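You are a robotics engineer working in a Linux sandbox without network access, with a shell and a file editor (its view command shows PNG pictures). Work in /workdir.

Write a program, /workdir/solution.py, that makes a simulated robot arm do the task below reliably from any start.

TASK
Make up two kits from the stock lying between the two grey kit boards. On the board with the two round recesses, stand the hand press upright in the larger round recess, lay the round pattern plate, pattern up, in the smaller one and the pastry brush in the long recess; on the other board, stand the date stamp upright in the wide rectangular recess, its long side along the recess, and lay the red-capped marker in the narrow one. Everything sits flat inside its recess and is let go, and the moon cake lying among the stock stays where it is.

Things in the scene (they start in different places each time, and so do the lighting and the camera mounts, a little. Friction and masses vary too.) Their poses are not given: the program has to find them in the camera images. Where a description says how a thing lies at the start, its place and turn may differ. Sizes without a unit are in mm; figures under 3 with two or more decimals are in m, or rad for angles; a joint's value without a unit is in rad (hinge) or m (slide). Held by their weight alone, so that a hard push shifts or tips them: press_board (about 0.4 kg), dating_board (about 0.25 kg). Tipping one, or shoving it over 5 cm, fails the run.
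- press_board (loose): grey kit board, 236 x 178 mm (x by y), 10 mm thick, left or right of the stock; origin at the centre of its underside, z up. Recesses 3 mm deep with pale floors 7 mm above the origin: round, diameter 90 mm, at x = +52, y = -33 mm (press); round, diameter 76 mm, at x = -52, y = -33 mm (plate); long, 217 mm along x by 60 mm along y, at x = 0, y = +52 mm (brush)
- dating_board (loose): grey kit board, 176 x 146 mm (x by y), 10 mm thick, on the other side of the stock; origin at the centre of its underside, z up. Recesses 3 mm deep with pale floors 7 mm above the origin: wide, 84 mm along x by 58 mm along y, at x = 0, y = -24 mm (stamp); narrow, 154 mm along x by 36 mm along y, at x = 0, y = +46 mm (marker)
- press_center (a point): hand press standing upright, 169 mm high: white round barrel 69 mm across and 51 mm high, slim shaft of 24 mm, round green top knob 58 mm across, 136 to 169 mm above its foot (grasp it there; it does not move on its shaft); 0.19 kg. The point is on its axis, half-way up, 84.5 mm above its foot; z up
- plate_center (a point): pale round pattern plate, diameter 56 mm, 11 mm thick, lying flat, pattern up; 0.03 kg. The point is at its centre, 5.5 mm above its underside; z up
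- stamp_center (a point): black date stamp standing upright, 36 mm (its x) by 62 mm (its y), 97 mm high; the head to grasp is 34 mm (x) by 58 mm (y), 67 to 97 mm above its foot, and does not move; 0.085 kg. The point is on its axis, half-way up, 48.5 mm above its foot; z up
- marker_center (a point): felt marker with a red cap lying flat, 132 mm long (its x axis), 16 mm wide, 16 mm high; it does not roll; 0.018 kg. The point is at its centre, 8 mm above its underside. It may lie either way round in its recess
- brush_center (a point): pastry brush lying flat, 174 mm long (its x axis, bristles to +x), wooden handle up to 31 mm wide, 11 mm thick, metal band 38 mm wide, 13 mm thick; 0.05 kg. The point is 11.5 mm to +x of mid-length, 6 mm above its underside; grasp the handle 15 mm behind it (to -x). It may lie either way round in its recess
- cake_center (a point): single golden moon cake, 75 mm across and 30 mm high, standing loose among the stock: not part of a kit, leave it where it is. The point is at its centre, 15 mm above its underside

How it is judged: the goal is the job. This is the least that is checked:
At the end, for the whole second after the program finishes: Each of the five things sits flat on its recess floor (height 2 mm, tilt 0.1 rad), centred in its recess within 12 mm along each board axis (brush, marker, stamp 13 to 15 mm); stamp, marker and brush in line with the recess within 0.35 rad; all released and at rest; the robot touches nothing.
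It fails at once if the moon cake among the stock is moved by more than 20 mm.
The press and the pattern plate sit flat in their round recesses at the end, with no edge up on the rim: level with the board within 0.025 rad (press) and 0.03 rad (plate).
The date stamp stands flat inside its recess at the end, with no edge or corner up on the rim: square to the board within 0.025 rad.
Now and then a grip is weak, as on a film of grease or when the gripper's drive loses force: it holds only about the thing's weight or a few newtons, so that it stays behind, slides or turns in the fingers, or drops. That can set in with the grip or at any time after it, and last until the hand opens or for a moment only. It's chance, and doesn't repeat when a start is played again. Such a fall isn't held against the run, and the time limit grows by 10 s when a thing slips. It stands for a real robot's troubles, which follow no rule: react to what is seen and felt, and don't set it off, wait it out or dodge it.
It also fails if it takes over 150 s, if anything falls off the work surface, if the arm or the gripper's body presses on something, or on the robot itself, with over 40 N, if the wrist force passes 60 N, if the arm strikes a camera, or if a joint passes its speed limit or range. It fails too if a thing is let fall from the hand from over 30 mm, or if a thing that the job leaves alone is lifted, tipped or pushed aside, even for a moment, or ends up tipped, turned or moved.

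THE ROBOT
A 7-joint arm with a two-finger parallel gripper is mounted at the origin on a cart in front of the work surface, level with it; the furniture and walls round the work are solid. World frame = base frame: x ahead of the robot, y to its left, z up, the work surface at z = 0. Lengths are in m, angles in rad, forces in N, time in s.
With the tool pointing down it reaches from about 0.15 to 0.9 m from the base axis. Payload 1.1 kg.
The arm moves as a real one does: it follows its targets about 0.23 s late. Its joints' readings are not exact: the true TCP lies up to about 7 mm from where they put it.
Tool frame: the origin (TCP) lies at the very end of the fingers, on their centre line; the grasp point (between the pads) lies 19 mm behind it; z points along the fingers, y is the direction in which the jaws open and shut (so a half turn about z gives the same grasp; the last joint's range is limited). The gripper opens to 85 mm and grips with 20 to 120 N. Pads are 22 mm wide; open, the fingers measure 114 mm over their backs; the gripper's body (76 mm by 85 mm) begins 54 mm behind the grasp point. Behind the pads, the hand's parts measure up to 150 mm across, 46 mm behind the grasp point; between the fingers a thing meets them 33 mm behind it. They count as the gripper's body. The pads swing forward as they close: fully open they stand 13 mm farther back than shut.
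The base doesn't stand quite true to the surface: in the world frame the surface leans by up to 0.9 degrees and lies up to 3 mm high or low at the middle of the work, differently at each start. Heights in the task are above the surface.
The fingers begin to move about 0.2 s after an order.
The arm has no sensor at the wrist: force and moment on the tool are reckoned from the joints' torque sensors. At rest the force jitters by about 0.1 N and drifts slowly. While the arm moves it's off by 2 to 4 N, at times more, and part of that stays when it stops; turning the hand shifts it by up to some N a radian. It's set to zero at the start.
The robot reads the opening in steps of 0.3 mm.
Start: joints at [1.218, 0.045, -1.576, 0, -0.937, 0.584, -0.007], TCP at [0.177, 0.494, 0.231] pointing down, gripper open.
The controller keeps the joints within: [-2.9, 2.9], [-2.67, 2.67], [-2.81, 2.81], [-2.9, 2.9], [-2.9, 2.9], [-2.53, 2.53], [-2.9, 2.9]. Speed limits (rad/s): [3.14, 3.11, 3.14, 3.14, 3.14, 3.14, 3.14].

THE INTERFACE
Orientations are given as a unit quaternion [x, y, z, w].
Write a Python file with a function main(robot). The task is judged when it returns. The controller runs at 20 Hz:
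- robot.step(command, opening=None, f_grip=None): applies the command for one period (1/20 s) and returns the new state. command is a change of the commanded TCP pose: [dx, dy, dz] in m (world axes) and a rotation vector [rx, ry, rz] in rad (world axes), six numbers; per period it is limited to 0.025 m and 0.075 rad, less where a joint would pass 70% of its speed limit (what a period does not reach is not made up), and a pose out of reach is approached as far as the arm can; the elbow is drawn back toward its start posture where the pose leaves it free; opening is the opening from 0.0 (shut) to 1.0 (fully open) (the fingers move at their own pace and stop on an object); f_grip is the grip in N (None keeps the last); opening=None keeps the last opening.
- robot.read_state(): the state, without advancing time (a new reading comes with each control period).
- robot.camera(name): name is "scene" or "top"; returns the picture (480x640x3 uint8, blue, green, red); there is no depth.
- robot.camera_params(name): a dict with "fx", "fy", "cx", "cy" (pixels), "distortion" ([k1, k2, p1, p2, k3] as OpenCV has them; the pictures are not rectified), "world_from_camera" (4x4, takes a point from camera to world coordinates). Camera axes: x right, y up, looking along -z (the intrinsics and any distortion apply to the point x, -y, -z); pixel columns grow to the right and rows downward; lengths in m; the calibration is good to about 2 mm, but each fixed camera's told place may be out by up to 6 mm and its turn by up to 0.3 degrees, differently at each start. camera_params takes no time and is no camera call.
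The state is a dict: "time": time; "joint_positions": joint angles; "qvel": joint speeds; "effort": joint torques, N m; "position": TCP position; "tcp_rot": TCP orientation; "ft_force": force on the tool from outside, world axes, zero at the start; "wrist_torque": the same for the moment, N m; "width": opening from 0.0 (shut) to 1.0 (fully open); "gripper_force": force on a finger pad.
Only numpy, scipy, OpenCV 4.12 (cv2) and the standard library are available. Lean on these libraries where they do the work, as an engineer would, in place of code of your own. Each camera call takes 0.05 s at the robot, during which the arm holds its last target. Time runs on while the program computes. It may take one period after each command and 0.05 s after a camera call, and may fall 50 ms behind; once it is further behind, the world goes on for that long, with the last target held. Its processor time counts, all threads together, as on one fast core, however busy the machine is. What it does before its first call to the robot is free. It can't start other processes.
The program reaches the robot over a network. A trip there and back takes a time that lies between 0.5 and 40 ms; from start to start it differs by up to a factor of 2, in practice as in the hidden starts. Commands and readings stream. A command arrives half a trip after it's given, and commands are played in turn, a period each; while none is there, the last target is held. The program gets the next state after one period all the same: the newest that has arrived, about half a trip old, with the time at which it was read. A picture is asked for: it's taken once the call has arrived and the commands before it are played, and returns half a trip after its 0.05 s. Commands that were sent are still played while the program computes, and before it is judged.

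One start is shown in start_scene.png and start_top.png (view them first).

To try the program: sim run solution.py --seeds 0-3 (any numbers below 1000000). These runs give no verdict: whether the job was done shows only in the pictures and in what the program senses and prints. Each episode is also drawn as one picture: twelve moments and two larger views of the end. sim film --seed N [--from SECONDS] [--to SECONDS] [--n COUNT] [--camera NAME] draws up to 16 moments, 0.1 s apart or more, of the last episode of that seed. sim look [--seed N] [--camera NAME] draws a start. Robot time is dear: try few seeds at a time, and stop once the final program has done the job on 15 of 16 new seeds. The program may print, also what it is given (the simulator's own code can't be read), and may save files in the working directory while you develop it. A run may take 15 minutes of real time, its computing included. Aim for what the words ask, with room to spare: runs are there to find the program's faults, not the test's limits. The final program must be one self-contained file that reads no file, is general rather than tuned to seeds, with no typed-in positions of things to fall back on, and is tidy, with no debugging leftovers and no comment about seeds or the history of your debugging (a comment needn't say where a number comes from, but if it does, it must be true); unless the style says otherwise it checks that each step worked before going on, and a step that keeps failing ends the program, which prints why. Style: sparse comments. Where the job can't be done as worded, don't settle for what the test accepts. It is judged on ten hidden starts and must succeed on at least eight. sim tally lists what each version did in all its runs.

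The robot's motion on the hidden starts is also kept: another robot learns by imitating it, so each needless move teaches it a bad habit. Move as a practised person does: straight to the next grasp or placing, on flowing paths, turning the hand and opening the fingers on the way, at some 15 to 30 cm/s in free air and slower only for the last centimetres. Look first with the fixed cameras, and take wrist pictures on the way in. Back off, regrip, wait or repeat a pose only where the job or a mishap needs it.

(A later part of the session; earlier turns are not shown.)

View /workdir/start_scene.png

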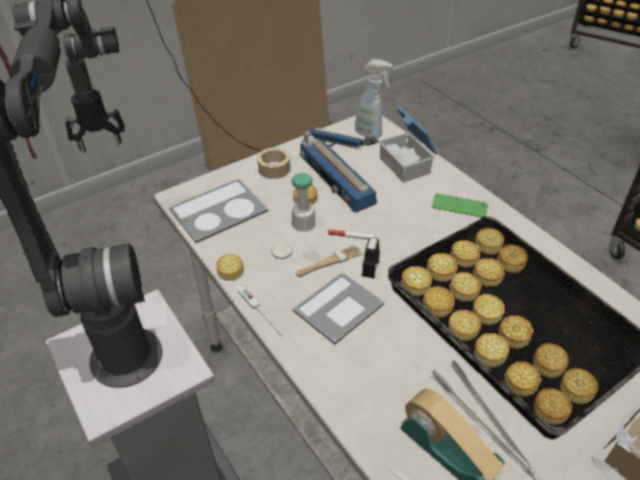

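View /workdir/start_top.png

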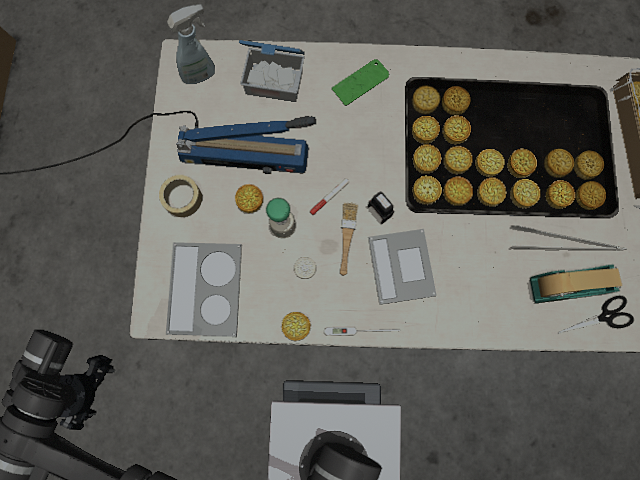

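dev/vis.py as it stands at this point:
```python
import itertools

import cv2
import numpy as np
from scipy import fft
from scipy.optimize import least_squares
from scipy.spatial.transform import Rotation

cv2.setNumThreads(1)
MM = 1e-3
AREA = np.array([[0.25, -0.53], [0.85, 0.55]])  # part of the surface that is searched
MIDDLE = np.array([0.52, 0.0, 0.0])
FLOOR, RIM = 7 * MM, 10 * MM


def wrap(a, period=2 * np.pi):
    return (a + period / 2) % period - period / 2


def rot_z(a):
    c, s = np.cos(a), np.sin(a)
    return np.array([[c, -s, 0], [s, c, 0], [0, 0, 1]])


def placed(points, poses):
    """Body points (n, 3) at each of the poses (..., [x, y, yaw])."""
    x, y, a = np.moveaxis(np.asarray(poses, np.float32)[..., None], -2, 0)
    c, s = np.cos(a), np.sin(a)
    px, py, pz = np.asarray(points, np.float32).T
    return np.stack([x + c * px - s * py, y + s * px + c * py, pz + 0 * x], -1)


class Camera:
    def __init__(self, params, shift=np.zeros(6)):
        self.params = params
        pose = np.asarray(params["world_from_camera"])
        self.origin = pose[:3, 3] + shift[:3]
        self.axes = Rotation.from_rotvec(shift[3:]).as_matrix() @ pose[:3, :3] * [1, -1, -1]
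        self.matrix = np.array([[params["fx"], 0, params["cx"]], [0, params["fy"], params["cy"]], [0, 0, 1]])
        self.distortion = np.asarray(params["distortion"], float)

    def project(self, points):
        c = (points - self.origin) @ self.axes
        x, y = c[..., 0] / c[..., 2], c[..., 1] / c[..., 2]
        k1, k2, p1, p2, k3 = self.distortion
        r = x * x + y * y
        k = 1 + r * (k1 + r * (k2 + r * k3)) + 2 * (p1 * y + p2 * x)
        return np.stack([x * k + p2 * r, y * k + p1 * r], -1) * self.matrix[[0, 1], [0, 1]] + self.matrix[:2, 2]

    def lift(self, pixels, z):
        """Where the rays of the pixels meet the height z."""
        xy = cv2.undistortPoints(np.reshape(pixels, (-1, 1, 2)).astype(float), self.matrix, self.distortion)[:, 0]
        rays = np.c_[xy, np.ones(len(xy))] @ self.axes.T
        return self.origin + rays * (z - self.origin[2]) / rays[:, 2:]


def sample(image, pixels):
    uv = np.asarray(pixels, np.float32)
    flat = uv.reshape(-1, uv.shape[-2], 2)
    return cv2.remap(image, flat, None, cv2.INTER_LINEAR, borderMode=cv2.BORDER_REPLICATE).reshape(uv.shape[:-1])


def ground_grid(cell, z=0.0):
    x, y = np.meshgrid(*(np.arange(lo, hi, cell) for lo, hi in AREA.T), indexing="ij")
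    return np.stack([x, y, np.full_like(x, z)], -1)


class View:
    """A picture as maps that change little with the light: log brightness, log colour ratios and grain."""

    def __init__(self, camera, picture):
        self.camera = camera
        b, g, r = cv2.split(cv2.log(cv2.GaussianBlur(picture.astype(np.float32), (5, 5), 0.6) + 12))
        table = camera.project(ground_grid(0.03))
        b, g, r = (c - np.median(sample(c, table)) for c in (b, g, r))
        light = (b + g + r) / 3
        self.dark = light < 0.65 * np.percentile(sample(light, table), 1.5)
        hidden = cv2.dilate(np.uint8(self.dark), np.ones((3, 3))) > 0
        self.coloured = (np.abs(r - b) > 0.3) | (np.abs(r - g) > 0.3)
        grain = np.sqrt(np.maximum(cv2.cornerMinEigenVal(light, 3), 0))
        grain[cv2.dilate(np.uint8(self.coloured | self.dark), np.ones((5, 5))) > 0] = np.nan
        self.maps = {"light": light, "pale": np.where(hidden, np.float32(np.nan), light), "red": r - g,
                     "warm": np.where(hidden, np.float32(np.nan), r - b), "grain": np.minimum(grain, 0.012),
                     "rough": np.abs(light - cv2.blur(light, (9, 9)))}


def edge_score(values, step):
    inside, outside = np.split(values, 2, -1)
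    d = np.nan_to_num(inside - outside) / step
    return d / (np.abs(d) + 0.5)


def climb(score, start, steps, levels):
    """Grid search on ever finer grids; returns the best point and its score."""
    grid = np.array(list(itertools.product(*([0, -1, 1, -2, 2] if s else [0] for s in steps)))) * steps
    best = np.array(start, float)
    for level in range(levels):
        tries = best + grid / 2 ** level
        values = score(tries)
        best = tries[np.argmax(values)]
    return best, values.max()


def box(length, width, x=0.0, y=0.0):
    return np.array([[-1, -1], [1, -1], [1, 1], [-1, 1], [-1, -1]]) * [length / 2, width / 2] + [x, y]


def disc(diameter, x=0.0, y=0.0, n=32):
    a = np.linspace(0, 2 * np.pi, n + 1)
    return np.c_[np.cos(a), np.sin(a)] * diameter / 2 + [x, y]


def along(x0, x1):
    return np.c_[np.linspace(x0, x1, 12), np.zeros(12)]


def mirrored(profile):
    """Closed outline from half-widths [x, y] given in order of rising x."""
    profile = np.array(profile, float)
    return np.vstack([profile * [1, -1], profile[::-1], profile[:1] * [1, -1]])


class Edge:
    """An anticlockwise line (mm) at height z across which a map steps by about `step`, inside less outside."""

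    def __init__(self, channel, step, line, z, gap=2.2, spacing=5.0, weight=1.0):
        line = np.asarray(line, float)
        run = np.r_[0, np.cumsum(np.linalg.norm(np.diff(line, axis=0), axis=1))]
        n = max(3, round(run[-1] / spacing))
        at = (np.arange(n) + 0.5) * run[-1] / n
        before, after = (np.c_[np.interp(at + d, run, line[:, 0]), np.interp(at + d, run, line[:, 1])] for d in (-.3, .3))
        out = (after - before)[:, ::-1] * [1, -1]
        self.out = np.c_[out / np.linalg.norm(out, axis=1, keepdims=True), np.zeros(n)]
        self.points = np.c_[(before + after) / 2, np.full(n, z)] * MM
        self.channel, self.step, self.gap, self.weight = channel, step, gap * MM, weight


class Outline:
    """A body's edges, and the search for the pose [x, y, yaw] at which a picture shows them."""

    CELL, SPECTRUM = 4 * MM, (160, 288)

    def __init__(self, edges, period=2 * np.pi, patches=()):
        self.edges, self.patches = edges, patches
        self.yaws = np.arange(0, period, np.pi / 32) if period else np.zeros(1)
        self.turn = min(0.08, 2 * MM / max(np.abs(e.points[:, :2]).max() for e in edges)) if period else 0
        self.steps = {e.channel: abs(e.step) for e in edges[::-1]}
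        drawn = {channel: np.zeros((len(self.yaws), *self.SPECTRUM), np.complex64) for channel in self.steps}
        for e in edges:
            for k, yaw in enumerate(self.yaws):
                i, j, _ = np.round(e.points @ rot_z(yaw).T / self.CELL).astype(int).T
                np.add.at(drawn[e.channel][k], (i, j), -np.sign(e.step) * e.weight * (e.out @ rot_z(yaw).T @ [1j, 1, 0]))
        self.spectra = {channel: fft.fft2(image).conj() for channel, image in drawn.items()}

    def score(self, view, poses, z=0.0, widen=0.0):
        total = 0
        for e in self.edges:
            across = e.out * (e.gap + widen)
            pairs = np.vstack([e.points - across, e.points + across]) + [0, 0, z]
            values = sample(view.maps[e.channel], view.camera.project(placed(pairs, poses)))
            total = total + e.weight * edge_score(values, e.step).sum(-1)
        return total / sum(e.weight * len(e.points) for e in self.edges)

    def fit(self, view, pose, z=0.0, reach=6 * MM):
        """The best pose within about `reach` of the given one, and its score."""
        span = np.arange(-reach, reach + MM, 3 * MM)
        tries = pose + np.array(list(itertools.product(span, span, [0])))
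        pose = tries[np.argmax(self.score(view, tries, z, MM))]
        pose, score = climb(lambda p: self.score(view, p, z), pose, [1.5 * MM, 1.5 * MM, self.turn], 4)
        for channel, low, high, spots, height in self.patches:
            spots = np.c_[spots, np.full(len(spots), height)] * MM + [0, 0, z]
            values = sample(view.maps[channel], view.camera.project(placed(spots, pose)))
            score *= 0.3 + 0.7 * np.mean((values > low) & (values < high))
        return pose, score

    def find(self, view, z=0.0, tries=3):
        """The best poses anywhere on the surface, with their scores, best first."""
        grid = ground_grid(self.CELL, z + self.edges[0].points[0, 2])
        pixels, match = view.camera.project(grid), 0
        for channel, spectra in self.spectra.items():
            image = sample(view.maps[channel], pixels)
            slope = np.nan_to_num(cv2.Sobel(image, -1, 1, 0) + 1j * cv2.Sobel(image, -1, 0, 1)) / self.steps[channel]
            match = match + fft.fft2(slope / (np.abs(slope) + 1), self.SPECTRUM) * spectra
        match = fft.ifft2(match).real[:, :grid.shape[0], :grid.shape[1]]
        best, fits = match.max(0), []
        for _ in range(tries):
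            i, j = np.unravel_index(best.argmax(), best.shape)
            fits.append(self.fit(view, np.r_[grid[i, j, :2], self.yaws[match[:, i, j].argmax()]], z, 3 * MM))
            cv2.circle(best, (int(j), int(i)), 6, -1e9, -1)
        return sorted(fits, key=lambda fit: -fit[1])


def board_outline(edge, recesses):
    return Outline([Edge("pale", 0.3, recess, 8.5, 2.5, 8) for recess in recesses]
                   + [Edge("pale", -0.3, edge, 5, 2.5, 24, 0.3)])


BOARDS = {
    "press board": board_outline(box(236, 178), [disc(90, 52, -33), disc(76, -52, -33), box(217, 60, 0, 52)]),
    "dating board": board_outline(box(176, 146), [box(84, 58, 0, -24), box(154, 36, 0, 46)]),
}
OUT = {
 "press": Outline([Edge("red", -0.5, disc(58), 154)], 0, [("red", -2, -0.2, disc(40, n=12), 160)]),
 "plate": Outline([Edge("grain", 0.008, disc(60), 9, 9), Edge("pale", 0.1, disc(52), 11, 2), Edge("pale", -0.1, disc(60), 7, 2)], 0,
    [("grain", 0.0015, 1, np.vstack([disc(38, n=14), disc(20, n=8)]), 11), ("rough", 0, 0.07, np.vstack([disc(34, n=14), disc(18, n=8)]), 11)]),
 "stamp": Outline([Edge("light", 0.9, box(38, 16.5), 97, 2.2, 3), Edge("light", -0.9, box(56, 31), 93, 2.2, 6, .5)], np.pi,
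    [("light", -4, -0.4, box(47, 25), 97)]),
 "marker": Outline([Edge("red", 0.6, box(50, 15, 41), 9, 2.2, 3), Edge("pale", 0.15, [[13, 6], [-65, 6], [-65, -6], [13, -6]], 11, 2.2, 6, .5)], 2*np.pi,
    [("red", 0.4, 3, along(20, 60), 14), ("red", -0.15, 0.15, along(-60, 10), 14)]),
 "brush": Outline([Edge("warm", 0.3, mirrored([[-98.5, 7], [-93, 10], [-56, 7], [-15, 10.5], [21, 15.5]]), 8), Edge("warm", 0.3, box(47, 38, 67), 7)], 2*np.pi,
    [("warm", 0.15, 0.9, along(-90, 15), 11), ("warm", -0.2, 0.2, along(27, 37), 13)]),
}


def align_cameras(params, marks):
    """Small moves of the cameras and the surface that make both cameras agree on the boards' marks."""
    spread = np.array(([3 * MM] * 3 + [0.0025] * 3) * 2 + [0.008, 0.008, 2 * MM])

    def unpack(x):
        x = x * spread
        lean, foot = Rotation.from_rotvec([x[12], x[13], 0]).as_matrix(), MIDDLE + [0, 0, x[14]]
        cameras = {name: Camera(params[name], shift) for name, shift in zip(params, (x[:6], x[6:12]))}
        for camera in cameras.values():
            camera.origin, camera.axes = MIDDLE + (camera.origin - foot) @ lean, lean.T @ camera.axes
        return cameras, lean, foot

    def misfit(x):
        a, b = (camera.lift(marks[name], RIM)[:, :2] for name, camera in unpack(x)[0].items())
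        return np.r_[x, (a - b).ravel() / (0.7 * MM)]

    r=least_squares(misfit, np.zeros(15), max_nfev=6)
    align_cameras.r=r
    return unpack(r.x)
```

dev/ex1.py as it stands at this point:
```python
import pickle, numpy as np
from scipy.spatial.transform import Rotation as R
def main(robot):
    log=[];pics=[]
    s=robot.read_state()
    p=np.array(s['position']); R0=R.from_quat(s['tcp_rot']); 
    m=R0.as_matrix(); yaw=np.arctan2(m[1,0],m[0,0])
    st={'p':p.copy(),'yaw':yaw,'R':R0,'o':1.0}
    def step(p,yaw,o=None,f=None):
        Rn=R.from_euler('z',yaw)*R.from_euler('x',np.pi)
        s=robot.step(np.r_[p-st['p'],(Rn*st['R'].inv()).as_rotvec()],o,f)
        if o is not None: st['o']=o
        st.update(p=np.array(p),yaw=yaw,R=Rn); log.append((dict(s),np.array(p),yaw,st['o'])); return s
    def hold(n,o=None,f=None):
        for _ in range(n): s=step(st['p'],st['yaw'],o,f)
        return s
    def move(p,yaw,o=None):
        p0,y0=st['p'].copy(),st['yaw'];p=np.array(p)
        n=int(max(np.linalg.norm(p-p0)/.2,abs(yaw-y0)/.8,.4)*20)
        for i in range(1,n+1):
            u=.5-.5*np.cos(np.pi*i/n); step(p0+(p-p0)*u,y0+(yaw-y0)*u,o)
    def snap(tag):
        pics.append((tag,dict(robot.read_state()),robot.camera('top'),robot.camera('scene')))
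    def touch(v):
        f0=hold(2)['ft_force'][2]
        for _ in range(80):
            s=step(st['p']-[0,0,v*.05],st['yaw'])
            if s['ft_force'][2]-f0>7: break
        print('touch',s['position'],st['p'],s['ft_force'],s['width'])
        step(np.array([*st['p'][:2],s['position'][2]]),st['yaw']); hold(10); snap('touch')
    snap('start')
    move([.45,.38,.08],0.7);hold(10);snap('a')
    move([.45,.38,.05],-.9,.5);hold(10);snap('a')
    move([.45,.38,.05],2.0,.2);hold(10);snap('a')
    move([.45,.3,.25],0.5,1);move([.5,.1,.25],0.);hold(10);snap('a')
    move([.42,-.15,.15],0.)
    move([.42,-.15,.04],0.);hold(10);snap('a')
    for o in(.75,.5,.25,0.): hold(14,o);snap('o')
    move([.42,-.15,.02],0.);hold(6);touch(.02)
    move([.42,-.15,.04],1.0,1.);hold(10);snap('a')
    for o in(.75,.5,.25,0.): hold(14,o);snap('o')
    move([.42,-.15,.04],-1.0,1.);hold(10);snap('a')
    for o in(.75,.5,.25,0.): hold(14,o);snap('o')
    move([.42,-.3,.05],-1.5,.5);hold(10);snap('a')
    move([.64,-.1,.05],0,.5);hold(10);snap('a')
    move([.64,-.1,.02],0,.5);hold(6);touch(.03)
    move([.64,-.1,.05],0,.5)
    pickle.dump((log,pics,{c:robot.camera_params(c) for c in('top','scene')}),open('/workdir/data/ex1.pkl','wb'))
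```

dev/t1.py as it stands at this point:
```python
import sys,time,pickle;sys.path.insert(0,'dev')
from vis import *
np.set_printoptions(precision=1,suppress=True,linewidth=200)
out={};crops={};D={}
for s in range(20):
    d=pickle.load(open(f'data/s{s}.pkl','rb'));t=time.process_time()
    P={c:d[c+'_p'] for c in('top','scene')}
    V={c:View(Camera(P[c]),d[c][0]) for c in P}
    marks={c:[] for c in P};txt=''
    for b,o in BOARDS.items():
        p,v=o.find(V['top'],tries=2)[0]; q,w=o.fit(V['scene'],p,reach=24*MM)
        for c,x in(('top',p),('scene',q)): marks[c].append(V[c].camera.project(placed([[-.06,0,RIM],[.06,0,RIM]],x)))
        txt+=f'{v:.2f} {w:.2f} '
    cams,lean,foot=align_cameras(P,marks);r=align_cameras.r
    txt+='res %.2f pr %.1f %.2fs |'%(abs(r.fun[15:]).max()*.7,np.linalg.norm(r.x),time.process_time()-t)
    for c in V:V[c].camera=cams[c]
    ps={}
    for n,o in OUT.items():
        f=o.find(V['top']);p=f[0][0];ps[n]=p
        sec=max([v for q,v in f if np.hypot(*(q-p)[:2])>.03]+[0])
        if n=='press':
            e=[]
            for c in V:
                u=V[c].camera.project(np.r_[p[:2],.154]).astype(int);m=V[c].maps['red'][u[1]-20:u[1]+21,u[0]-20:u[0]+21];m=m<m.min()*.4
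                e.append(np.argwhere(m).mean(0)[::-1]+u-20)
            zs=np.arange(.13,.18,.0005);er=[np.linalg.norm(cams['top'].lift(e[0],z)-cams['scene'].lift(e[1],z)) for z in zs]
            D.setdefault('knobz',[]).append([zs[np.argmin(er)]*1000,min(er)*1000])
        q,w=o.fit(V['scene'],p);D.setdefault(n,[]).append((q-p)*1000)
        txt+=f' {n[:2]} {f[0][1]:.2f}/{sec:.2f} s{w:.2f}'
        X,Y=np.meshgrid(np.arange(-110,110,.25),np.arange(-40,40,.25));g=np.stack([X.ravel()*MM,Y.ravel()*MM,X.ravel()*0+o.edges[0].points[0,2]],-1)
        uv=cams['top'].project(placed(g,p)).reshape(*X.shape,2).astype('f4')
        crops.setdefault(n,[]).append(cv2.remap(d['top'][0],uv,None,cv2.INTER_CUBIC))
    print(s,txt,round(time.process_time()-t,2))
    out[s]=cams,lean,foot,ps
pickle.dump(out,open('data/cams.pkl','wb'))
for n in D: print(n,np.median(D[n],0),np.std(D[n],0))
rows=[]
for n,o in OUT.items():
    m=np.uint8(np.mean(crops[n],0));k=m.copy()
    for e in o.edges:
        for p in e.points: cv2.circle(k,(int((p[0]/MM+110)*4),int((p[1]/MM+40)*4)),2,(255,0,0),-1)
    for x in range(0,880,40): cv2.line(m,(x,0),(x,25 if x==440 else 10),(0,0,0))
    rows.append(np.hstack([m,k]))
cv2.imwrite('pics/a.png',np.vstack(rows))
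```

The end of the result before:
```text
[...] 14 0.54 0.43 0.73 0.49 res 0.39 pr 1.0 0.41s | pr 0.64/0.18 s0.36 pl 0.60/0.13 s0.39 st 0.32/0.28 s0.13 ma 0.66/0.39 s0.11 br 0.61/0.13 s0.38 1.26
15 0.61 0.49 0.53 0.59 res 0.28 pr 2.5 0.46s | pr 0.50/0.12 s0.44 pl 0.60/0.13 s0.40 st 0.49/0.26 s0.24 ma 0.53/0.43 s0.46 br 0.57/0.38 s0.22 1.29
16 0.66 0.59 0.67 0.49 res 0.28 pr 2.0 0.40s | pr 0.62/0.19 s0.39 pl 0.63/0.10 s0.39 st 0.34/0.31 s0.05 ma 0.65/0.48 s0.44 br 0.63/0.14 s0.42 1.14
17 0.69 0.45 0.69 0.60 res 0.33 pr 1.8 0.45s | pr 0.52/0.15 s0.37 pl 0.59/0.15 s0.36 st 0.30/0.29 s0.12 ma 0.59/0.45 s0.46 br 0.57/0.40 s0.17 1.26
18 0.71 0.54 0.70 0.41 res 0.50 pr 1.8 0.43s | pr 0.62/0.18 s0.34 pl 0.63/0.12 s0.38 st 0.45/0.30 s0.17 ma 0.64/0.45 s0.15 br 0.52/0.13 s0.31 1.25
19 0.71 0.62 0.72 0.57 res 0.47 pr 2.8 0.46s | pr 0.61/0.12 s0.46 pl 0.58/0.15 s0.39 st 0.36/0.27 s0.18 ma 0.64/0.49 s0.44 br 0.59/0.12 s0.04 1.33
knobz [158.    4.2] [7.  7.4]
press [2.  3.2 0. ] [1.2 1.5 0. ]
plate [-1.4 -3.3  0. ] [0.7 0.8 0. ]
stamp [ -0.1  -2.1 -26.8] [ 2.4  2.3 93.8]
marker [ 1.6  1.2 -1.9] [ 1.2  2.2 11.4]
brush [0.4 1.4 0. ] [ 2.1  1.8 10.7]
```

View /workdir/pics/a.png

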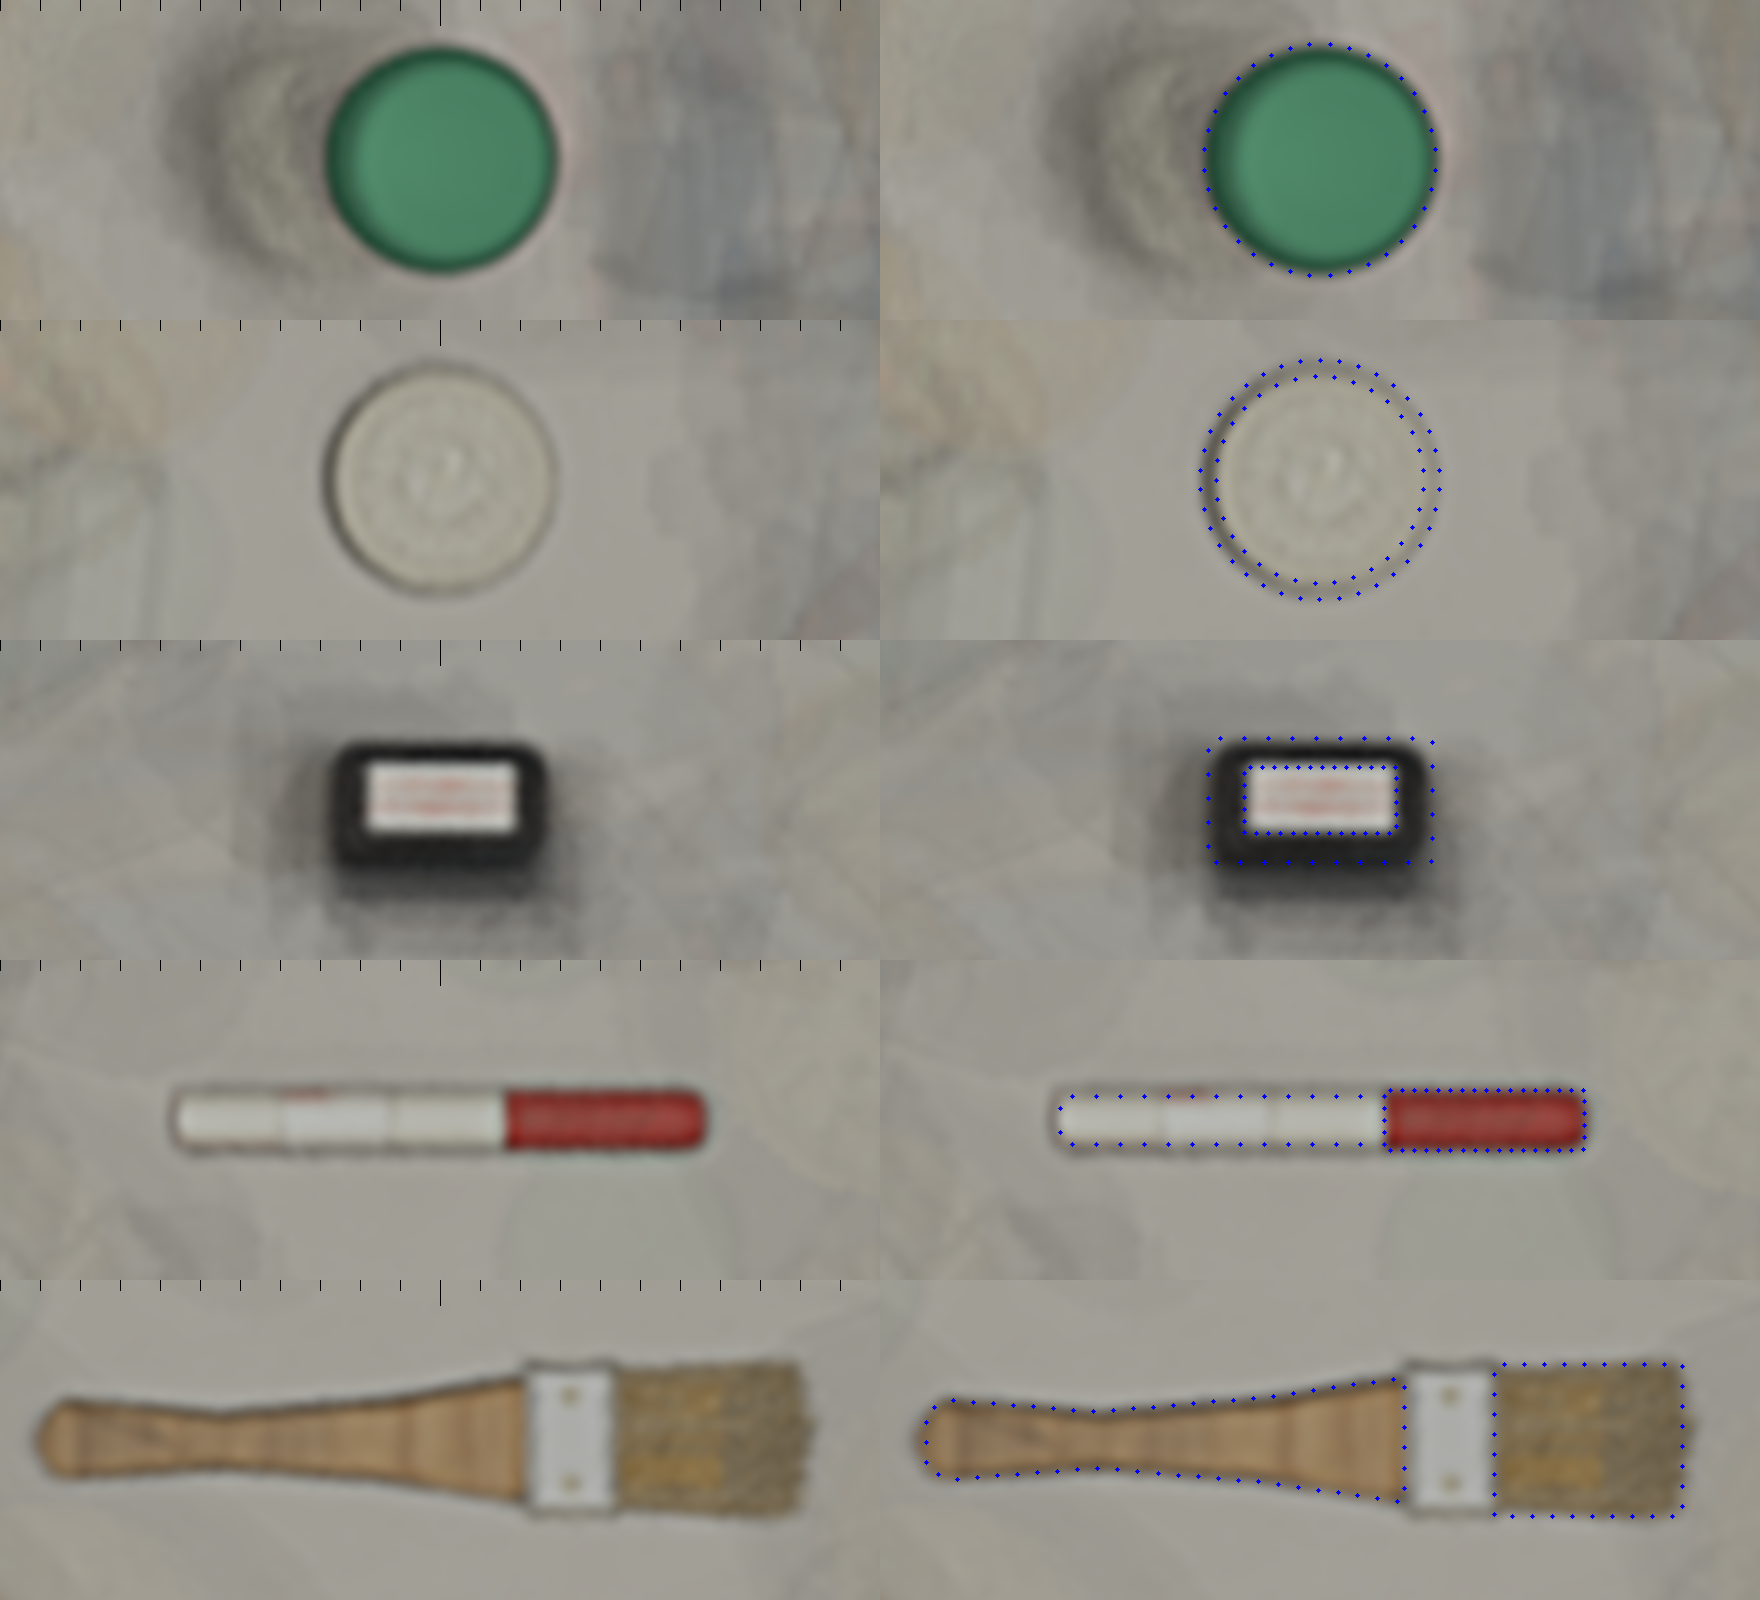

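```bash
cd /workdir; python3 - <<'E'
s=open('dev/vis.py').read()
s=s.replace('[("light", -4, -0.4, box(47, 25), 97)]','[("light", -4, -0.3, np.vstack([box(47, 8), box(30, 24)]), 97), ("red", -0.1, 0.2, np.vstack([along(-14, 14), box(47, 24)]), 97)]')
s=s.replace('disc(58), 154','disc(58), 157')
s=s.replace('[[-98.5, 7], [-93, 10], [-56, 7], [-15, 10.5], [21, 15.5]]','[[-98.5, 4], [-91, 10], [-54, 7], [-13, 10.5], [23, 15.5]]').replace('box(47, 38, 67)','box(47, 38, 69)').replace('along(27, 37)','along(29, 39)')
open('dev/vis.py','w').write(s)
E
export OMP_NUM_THREADS=1 OPENBLAS_NUM_THREADS=1; python3 dev/t1.py | sed 's/.*| //'
cat > dev/hand.py <<'E'
from vis import *
from scipy.spatial import ConvexHull
H0=dict(neck=20,br=37.5,bh=118,bt=160,sx=30,sy=42,sh=95,px=18,py=25,ph=73,dr=6,dx=9,ex=31.5,ez=3.8,cr=6,cx=7,sr=6,sxx=19,fx=13.5,fr=6,pt=7.5,pw=11)
def hand_parts(gap,H=H0):
    """tool frame with z up from TCP, mm"""
    sw=np.arcsin((gap/2-5.5)/57.5)-np.arcsin(37/57.5)
    c,s=np.cos(sw),np.sin(sw)
    turn=lambda y,z:np.array([c*y-s*z,s*y+c*z])
    D,S=np.array([30.6,108]),np.array([13.2,102])
    E=D+turn(H['ex'],H['ez']);F=D+turn(37.6,-43.5);K=S+turn(37,-44)
    tip=K[1]-44.5
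    def link(pts,r,x):
        yz=(np.array(pts)[:,None]+disc(2*r,n=8)[:-1]).reshape(-1,2)
        return np.vstack([np.c_[np.full(len(yz),k*x),yz] for k in(-1,1)])
    finger=[link([D,E],H['dr'],H['dx']),link([E,F],H['cr'],H['cx']),link([S,K],H['sr'],H['sxx']),
        link([F,K,[gap/2+H['fr']+1,tip+32]],H['fr'],H['fx']),link(box(H['pt'],37.5,gap/2+H['pt']/2,tip+18.75),0,H['pw'])]
    ring=lambda r,z:np.c_[disc(2*r,n=16),np.full(17,z)]
    rect=lambda x,y,z:np.c_[box(2*x,2*y),np.full(5,z)]
    body=[np.vstack([ring(H['br'],H['bt']),ring(H['br'],H['bh']),rect(H['sx'],H['sy'],H['sh'])]),np.vstack([rect(H['sx'],H['sy'],H['sh']),rect(H['px'],H['py'],H['ph'])]),
        np.vstack([ring(H['neck'],150),ring(H['neck'],220)])]
    return [p*MM for p in finger+[f*[1,-1,1] for f in finger]+body]
def contour(cam,pos,R,gap,H=H0,top=.125):
    parts=[cam.project(pos+p@R.T) for p in hand_parts(gap,H)]
    o=np.floor(np.vstack(parts).min(0))-4;k=4
    size=((np.vstack(parts).max(0)-o+4)*k).astype(int)
    m=np.zeros(size[::-1],np.uint8)
    for p in parts: cv2.fillConvexPoly(m,cv2.convexHull(np.int32((p-o)*k*16)),255,8,4)
    soft=cv2.GaussianBlur(m.astype('f4'),(0,0),3)
    pts=np.vstack(cv2.findContours(np.uint8(soft>127),cv2.RETR_LIST,cv2.CHAIN_APPROX_NONE)[0])[::4,0]
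    n=-np.c_[cv2.Sobel(soft,-1,1,0)[pts[:,1],pts[:,0]],cv2.Sobel(soft,-1,0,1)[pts[:,1],pts[:,0]]]
    n/=np.linalg.norm(n,axis=1,keepdims=True)+1e-6
    pts=pts/k+o
    a,b=cam.project(pos+np.array([[0,0,0],[0,0,top]])@R.T)
    keep=(pts-b)@(a-b)>0
    return pts[keep],n[keep]
def match(grey,pts,n,start=(0,0),step=2,levels=6):
    pairs=np.vstack([pts-1.1*n,pts+1.1*n])
    return climb(lambda d:edge_score(sample(grey,pairs+d[:,None]),-30).mean(-1),start,[step,step],levels)
E
cat > dev/t3.py <<'E'
import sys,time,pickle;sys.path.insert(0,'dev')
from hand import *
np.set_printoptions(precision=2,suppress=True,linewidth=200)
log,pics,P=pickle.load(open('data/ex1.pkl','rb'))
cam=Camera(P['scene'])
items=[(s['position'],Rotation.from_quat(s['tcp_rot']).as_matrix()*[1,-1,-1],s['width']*85,cv2.cvtColor(b,cv2.COLOR_BGR2GRAY).astype('f4'),b) for _,s,a,b in pics]
H=dict(H0)
def allm(H,st=None):
    return [match(g,*contour(cam,p,R,w,H),*(() if st is None else (st[i][0],.2,2))) for i,(p,R,w,g,b) in enumerate(items)]
r=allm(H);best=np.mean([v for _,v in r]);print(best)
for it in range(3):
  for k in H:
    if k in('neck','bt'):continue
    for d in(1,-1):
        while True:
            G=dict(H);G[k]+=d*(2,1,1)[it]
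            if G[k]<2:break
            q=allm(G,r);v=np.mean([v for _,v in q])
            if v>best+2e-4: H,best,r=G,v,q
            else:break
  print(best,H)
r=allm(H);t=[]
for (p,R,w,g,b),(d,v) in zip(items,r):
    print(p,round(w),d,round(v,2))
    u,vv=cam.project(p+[0,0,.05]).astype(int)
    im=cv2.resize(cv2.copyMakeBorder(b,100,100,100,100,0)[vv+60:vv+140,u+60:u+140],None,fx=4,fy=4,interpolation=cv2.INTER_CUBIC)
    for q in contour(cam,p,R,w,H)[0]: cv2.circle(im,tuple(((q+d-[u-40,vv-40]+.5)*4).astype(int)),1,(0,255,255),-1)
    t.append(im)
cv2.imwrite('pics/a.png',np.vstack([np.hstack(t[k:k+6]) for k in range(0,len(t),6)]))
E
time python3 dev/t3.py
```

View /workdir/pics/a.png

```text
pr 0.62/0.18 s0.32 pl 0.61/0.15 s0.37 st 0.65/0.20 s0.22 ma 0.62/0.50 s0.12 br 0.62/0.13 s0.36 1.36
pr 0.61/0.20 s0.29 pl 0.59/0.13 s0.41 st 0.57/0.21 s0.17 ma 0.66/0.35 s0.37 br 0.63/0.13 s0.44 1.53
pr 0.61/0.18 s0.42 pl 0.56/0.14 s0.28 st 0.65/0.28 s0.27 ma 0.65/0.48 s0.40 br 0.62/0.13 s0.39 1.49
pr 0.61/0.21 s0.30 pl 0.61/0.12 s0.39 st 0.55/0.21 s0.15 ma 0.61/0.45 s0.41 br 0.62/0.13 s0.43 1.35
pr 0.63/0.22 s0.30 pl 0.51/0.10 s0.07 st 0.58/0.28 s0.22 ma 0.64/0.51 s0.12 br 0.62/0.37 s0.41 1.4
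pr 0.62/0.18 s0.27 pl 0.57/0.10 s0.34 st 0.58/0.28 s0.21 ma 0.61/0.47 s0.35 br 0.63/0.43 s0.43 1.44
pr 0.53/0.15 s0.34 pl 0.61/0.12 s0.34 st 0.50/0.26 s0.28 ma 0.57/0.43 s0.12 br 0.58/0.26 s0.39 1.35
pr 0.63/0.20 s0.38 pl 0.63/0.11 s0.36 st 0.53/0.26 s0.23 ma 0.68/0.51 s0.35 br 0.63/0.13 s0.40 1.33
pr 0.62/0.19 s0.31 pl 0.59/0.13 s0.39 st 0.57/0.28 s0.23 ma 0.64/0.54 s0.39 br 0.63/0.26 s0.35 1.27
pr 0.61/0.18 s0.38 pl 0.56/0.13 s0.08 st 0.60/0.23 s0.22 ma 0.63/0.48 s0.41 br 0.62/0.13 s0.46 1.34
pr 0.57/0.16 s0.36 pl 0.58/0.13 s0.35 st 0.50/0.15 s0.13 ma 0.58/0.43 s0.11 br 0.59/0.12 s0.26 1.3
pr 0.61/0.18 s0.30 pl 0.54/0.10 s0.28 st 0.66/0.21 s0.24 ma 0.42/0.10 s0.04 br 0.62/0.13 s0.43 1.35
pr 0.66/0.21 s0.29 pl 0.62/0.12 s0.24 st 0.53/0.25 s0.24 ma 0.64/0.47 s0.30 br 0.62/0.13 s0.45 1.27
pr 0.55/0.15 s0.34 pl 0.56/0.11 s0.38 st 0.54/0.16 s0.22 ma 0.59/0.46 s0.46 br 0.39/0.12 s0.17 1.37
pr 0.63/0.17 s0.36 pl 0.60/0.13 s0.39 st 0.54/0.17 s0.16 ma 0.66/0.39 s0.11 br 0.61/0.13 s0.38 1.36
pr 0.50/0.11 s0.44 pl 0.60/0.13 s0.40 st 0.49/0.25 s0.22 ma 0.53/0.43 s0.46 br 0.57/0.38 s0.22 1.31
pr 0.62/0.19 s0.40 pl 0.63/0.10 s0.39 st 0.53/0.30 s0.23 ma 0.65/0.48 s0.44 br 0.63/0.13 s0.42 1.45
pr 0.52/0.15 s0.37 pl 0.59/0.15 s0.36 st 0.52/0.19 s0.20 ma 0.59/0.45 s0.46 br 0.57/0.41 s0.16 1.36
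pr 0.62/0.18 s0.34 pl 0.63/0.12 s0.38 st 0.62/0.18 s0.17 ma 0.64/0.45 s0.15 br 0.52/0.13 s0.31 1.45
pr 0.60/0.15 s0.46 pl 0.58/0.15 s0.39 st 0.50/0.18 s0.20 ma 0.64/0.49 s0.44 br 0.59/0.12 s0.04 1.24
knobz [158.    4.2] [6.8 7.2]
press [0.8 0.4 0. ] [1.2 1.6 0. ]
plate [-1.4 -3.3  0. ] [0.7 0.8 0. ]
stamp [ -0.1  -2.1 -26.8] [ 1.5  1.3 96.6]
marker [ 1.6  1.2 -1.9] [ 1.2  2.2 11.4]
brush [ 0.3  1.5 -2.5] [ 2.1  1.9 11.3]
0.6144324
0.7304454 {'neck': 20, 'br': 19.5, 'bh': 118, 'bt': 160, 'sx': 10, 'sy': 42, 'sh': 97, 'px': 8, 'py': 25, 'ph': 73, 'dr': 2, 'dx': 7, 'ex': 33.5, 'ez': 3.8, 'cr': 8, 'cx': 9, 'sr': 2, 'sxx': 17, 'fx': 7.5, 'fr': 6, 'pt': 9.5, 'pw': 9}
0.7601636 {'neck': 20, 'br': 29.5, 'bh': 118, 'bt': 160, 'sx': 5, 'sy': 42, 'sh': 97, 'px': 11, 'py': 27, 'ph': 73, 'dr': 2, 'dx': 7, 'ex': 31.5, 'ez': 2.8, 'cr': 8, 'cx': 10, 'sr': 3, 'sxx': 16, 'fx': 6.5, 'fr': 5, 'pt': 9.5, 'pw': 9}
0.76677924 {'neck': 20, 'br': 31.5, 'bh': 118, 'bt': 160, 'sx': 3, 'sy': 41, 'sh': 97, 'px': 11, 'py': 27, 'ph': 73, 'dr': 2, 'dx': 7, 'ex': 31.5, 'ez': 2.8, 'cr': 7, 'cx': 11, 'sr': 3, 'sxx': 16, 'fx': 7.5, 'fr': 5, 'pt': 9.5, 'pw': 9}
[0.18 0.49 0.23] 85 [ 0.56 -2.12] 0.68
[0.45 0.38 0.08] 85 [ 0.19 -0.88] 0.69
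[0.45 0.38 0.05] 42 [ 0.19 -1.06] 0.76
[0.45 0.38 0.05] 17 [ 0.   -0.94] 0.76
[0.5  0.1  0.25] 85 [ 0.94 -0.31] 0.71
[ 0.42 -0.15  0.04] 85 [-1.44  0.12] 0.78
[ 0.42 -0.15  0.04] 64 [-1.38  0.25] 0.76
[ 0.42 -0.15  0.04] 42 [-1.31 -0.19] 0.78
[ 0.42 -0.15  0.04] 21 [-1.12 -0.25] 0.76
[ 0.42 -0.15  0.04] 0 [-1.5  -0.12] 0.78
[ 0.42 -0.15  0.  ] 0 [-1.69  0.  ] 0.73
[ 0.42 -0.15  0.04] 85 [-1.62  0.31] 0.78
[ 0.42 -0.15  0.04] 64 [-1.75  0.19] 0.78
[ 0.42 -0.15  0.04] 42 [-1.75  0.06] 0.79
[ 0.42 -0.15  0.04] 21 [-1.88  0.12] 0.79
[ 0.42 -0.15  0.04] 0 [-1.81  0.  ] 0.79
[ 0.42 -0.15  0.04] 85 [-1.88 -0.25] 0.8
[ 0.42 -0.15  0.04] 64 [-1.81 -0.19] 0.79
[ 0.42 -0.15  0.04] 42 [-1.81 -0.06] 0.81
[ 0.42 -0.15  0.04] 21 [-1.62  0.  ] 0.81
[ 0.42 -0.15  0.04] 0 [-1.62  0.  ] 0.81
[ 0.42 -0.3   0.05] 42 [-2.12  0.44] 0.75
[ 0.64 -0.1   0.05] 42 [-0.69  0.88] 0.79
[ 0.64 -0.1   0.  ] 42 [-0.81  1.06] 0.73

real	0m33.910s
user	0m33.330s
sys	0m0.488s
```

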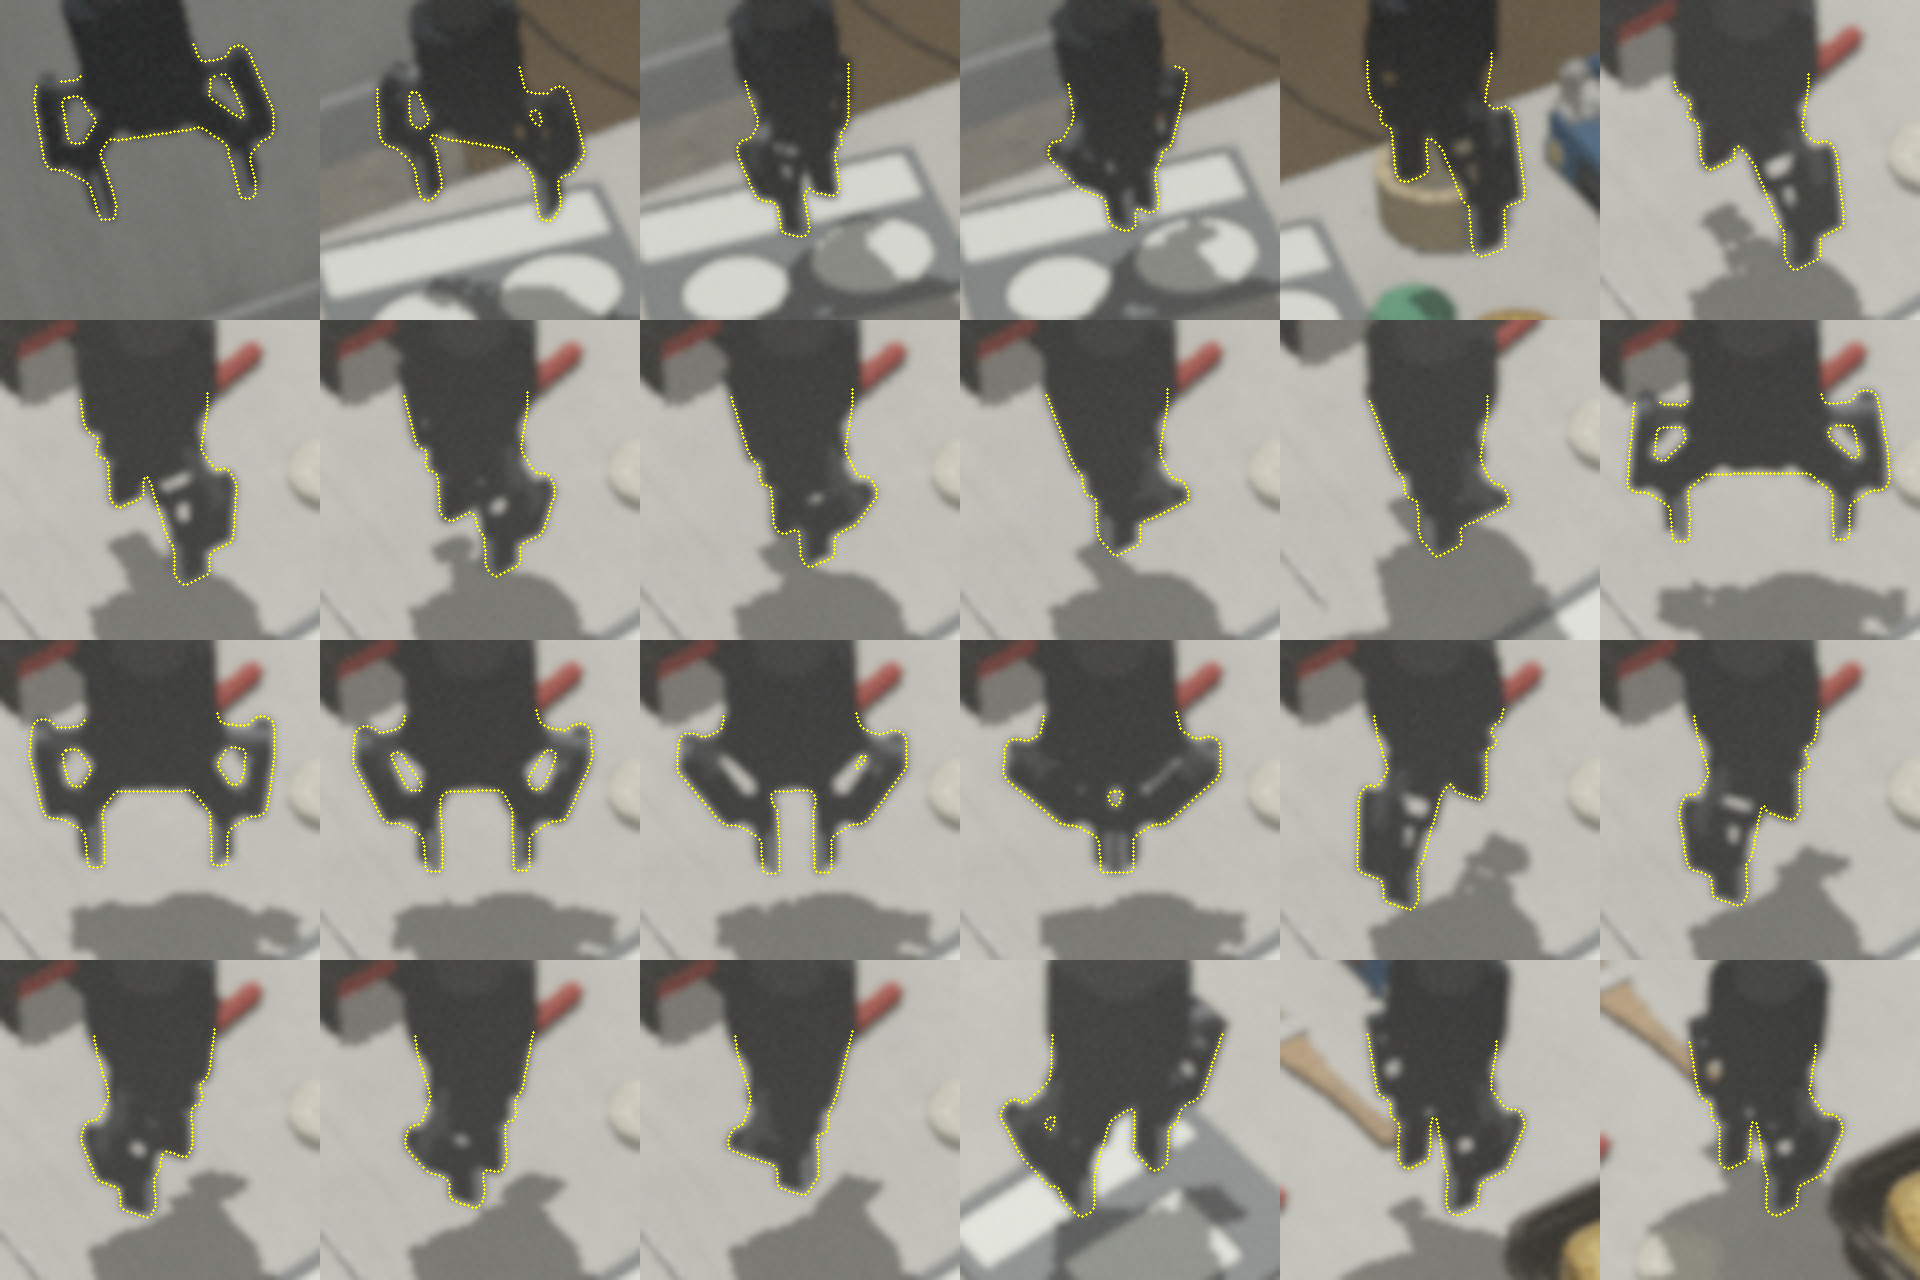

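```bash
cd /workdir; cat > dev/t4.py <<'E'
import sys,time,pickle;sys.path.insert(0,'dev')
from vis import *
np.set_printoptions(precision=3,suppress=True,linewidth=200)
log,pics,P=pickle.load(open('data/ex1.pkl','rb'))
q=np.array([s['joint_positions'] for s,*_ in log]);p=np.array([s['position'] for s,*_ in log])
a1=q[:,1];a2=a1-q[:,2];a3=a2-q[:,4];a4=a3+q[:,5]
r=p[:,0]*np.cos(q[:,0])+p[:,1]*np.sin(q[:,0]);n=len(r)
A=np.r_[np.c_[np.zeros(n),np.sin(a1),np.sin(a2),np.sin(a3),np.sin(a4)],np.c_[np.ones(n),np.cos(a1),np.cos(a2),np.cos(a3),np.cos(a4)]]
x=np.linalg.lstsq(A,np.r_[r,p[:,2]],rcond=None)[0];print(x,abs(A@x-np.r_[r,p[:,2]]).max())
def spheres(p):
    r,az=np.hypot(*p[:2]),np.arctan2(p[1],p[0])
    wrist,elbow=np.array([r-.08,0,p[2]+.39,.05]),np.array([.75*r-.25,0,.74,.06])
    S=np.vstack([[r,0,p[2]+.07,.07],[r,0,p[2]+.17,.05],[r,-.05,p[2]+.27,.065],[r-.07,0,p[2]+.38,.075],[elbow[0],.06,.74,.11],np.linspace(wrist,elbow,6)])
    return S[:,:3]@rot_z(az).T,S[:,3]
cam=Camera(P['top']);t=[]
for i in(0,1,4,5,21,22):
    im=pics[i][2].copy();c,R=spheres(pics[i][1]['position'])
    for a,b in zip(c,R): cv2.circle(im,tuple(cam.project(a).astype(int)),int(b*539/np.linalg.norm(a-cam.origin)),(0,255,255))
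    t.append(im)
cv2.imwrite('pics/a.png',np.vstack([np.hstack(t[:3]),np.hstack(t[3:])]))
E
python3 dev/t4.py
```

View /workdir/pics/a.png

```text
[0.273 0.396 0.437 0.129 0.309] 1.3833289834161433e-05
```

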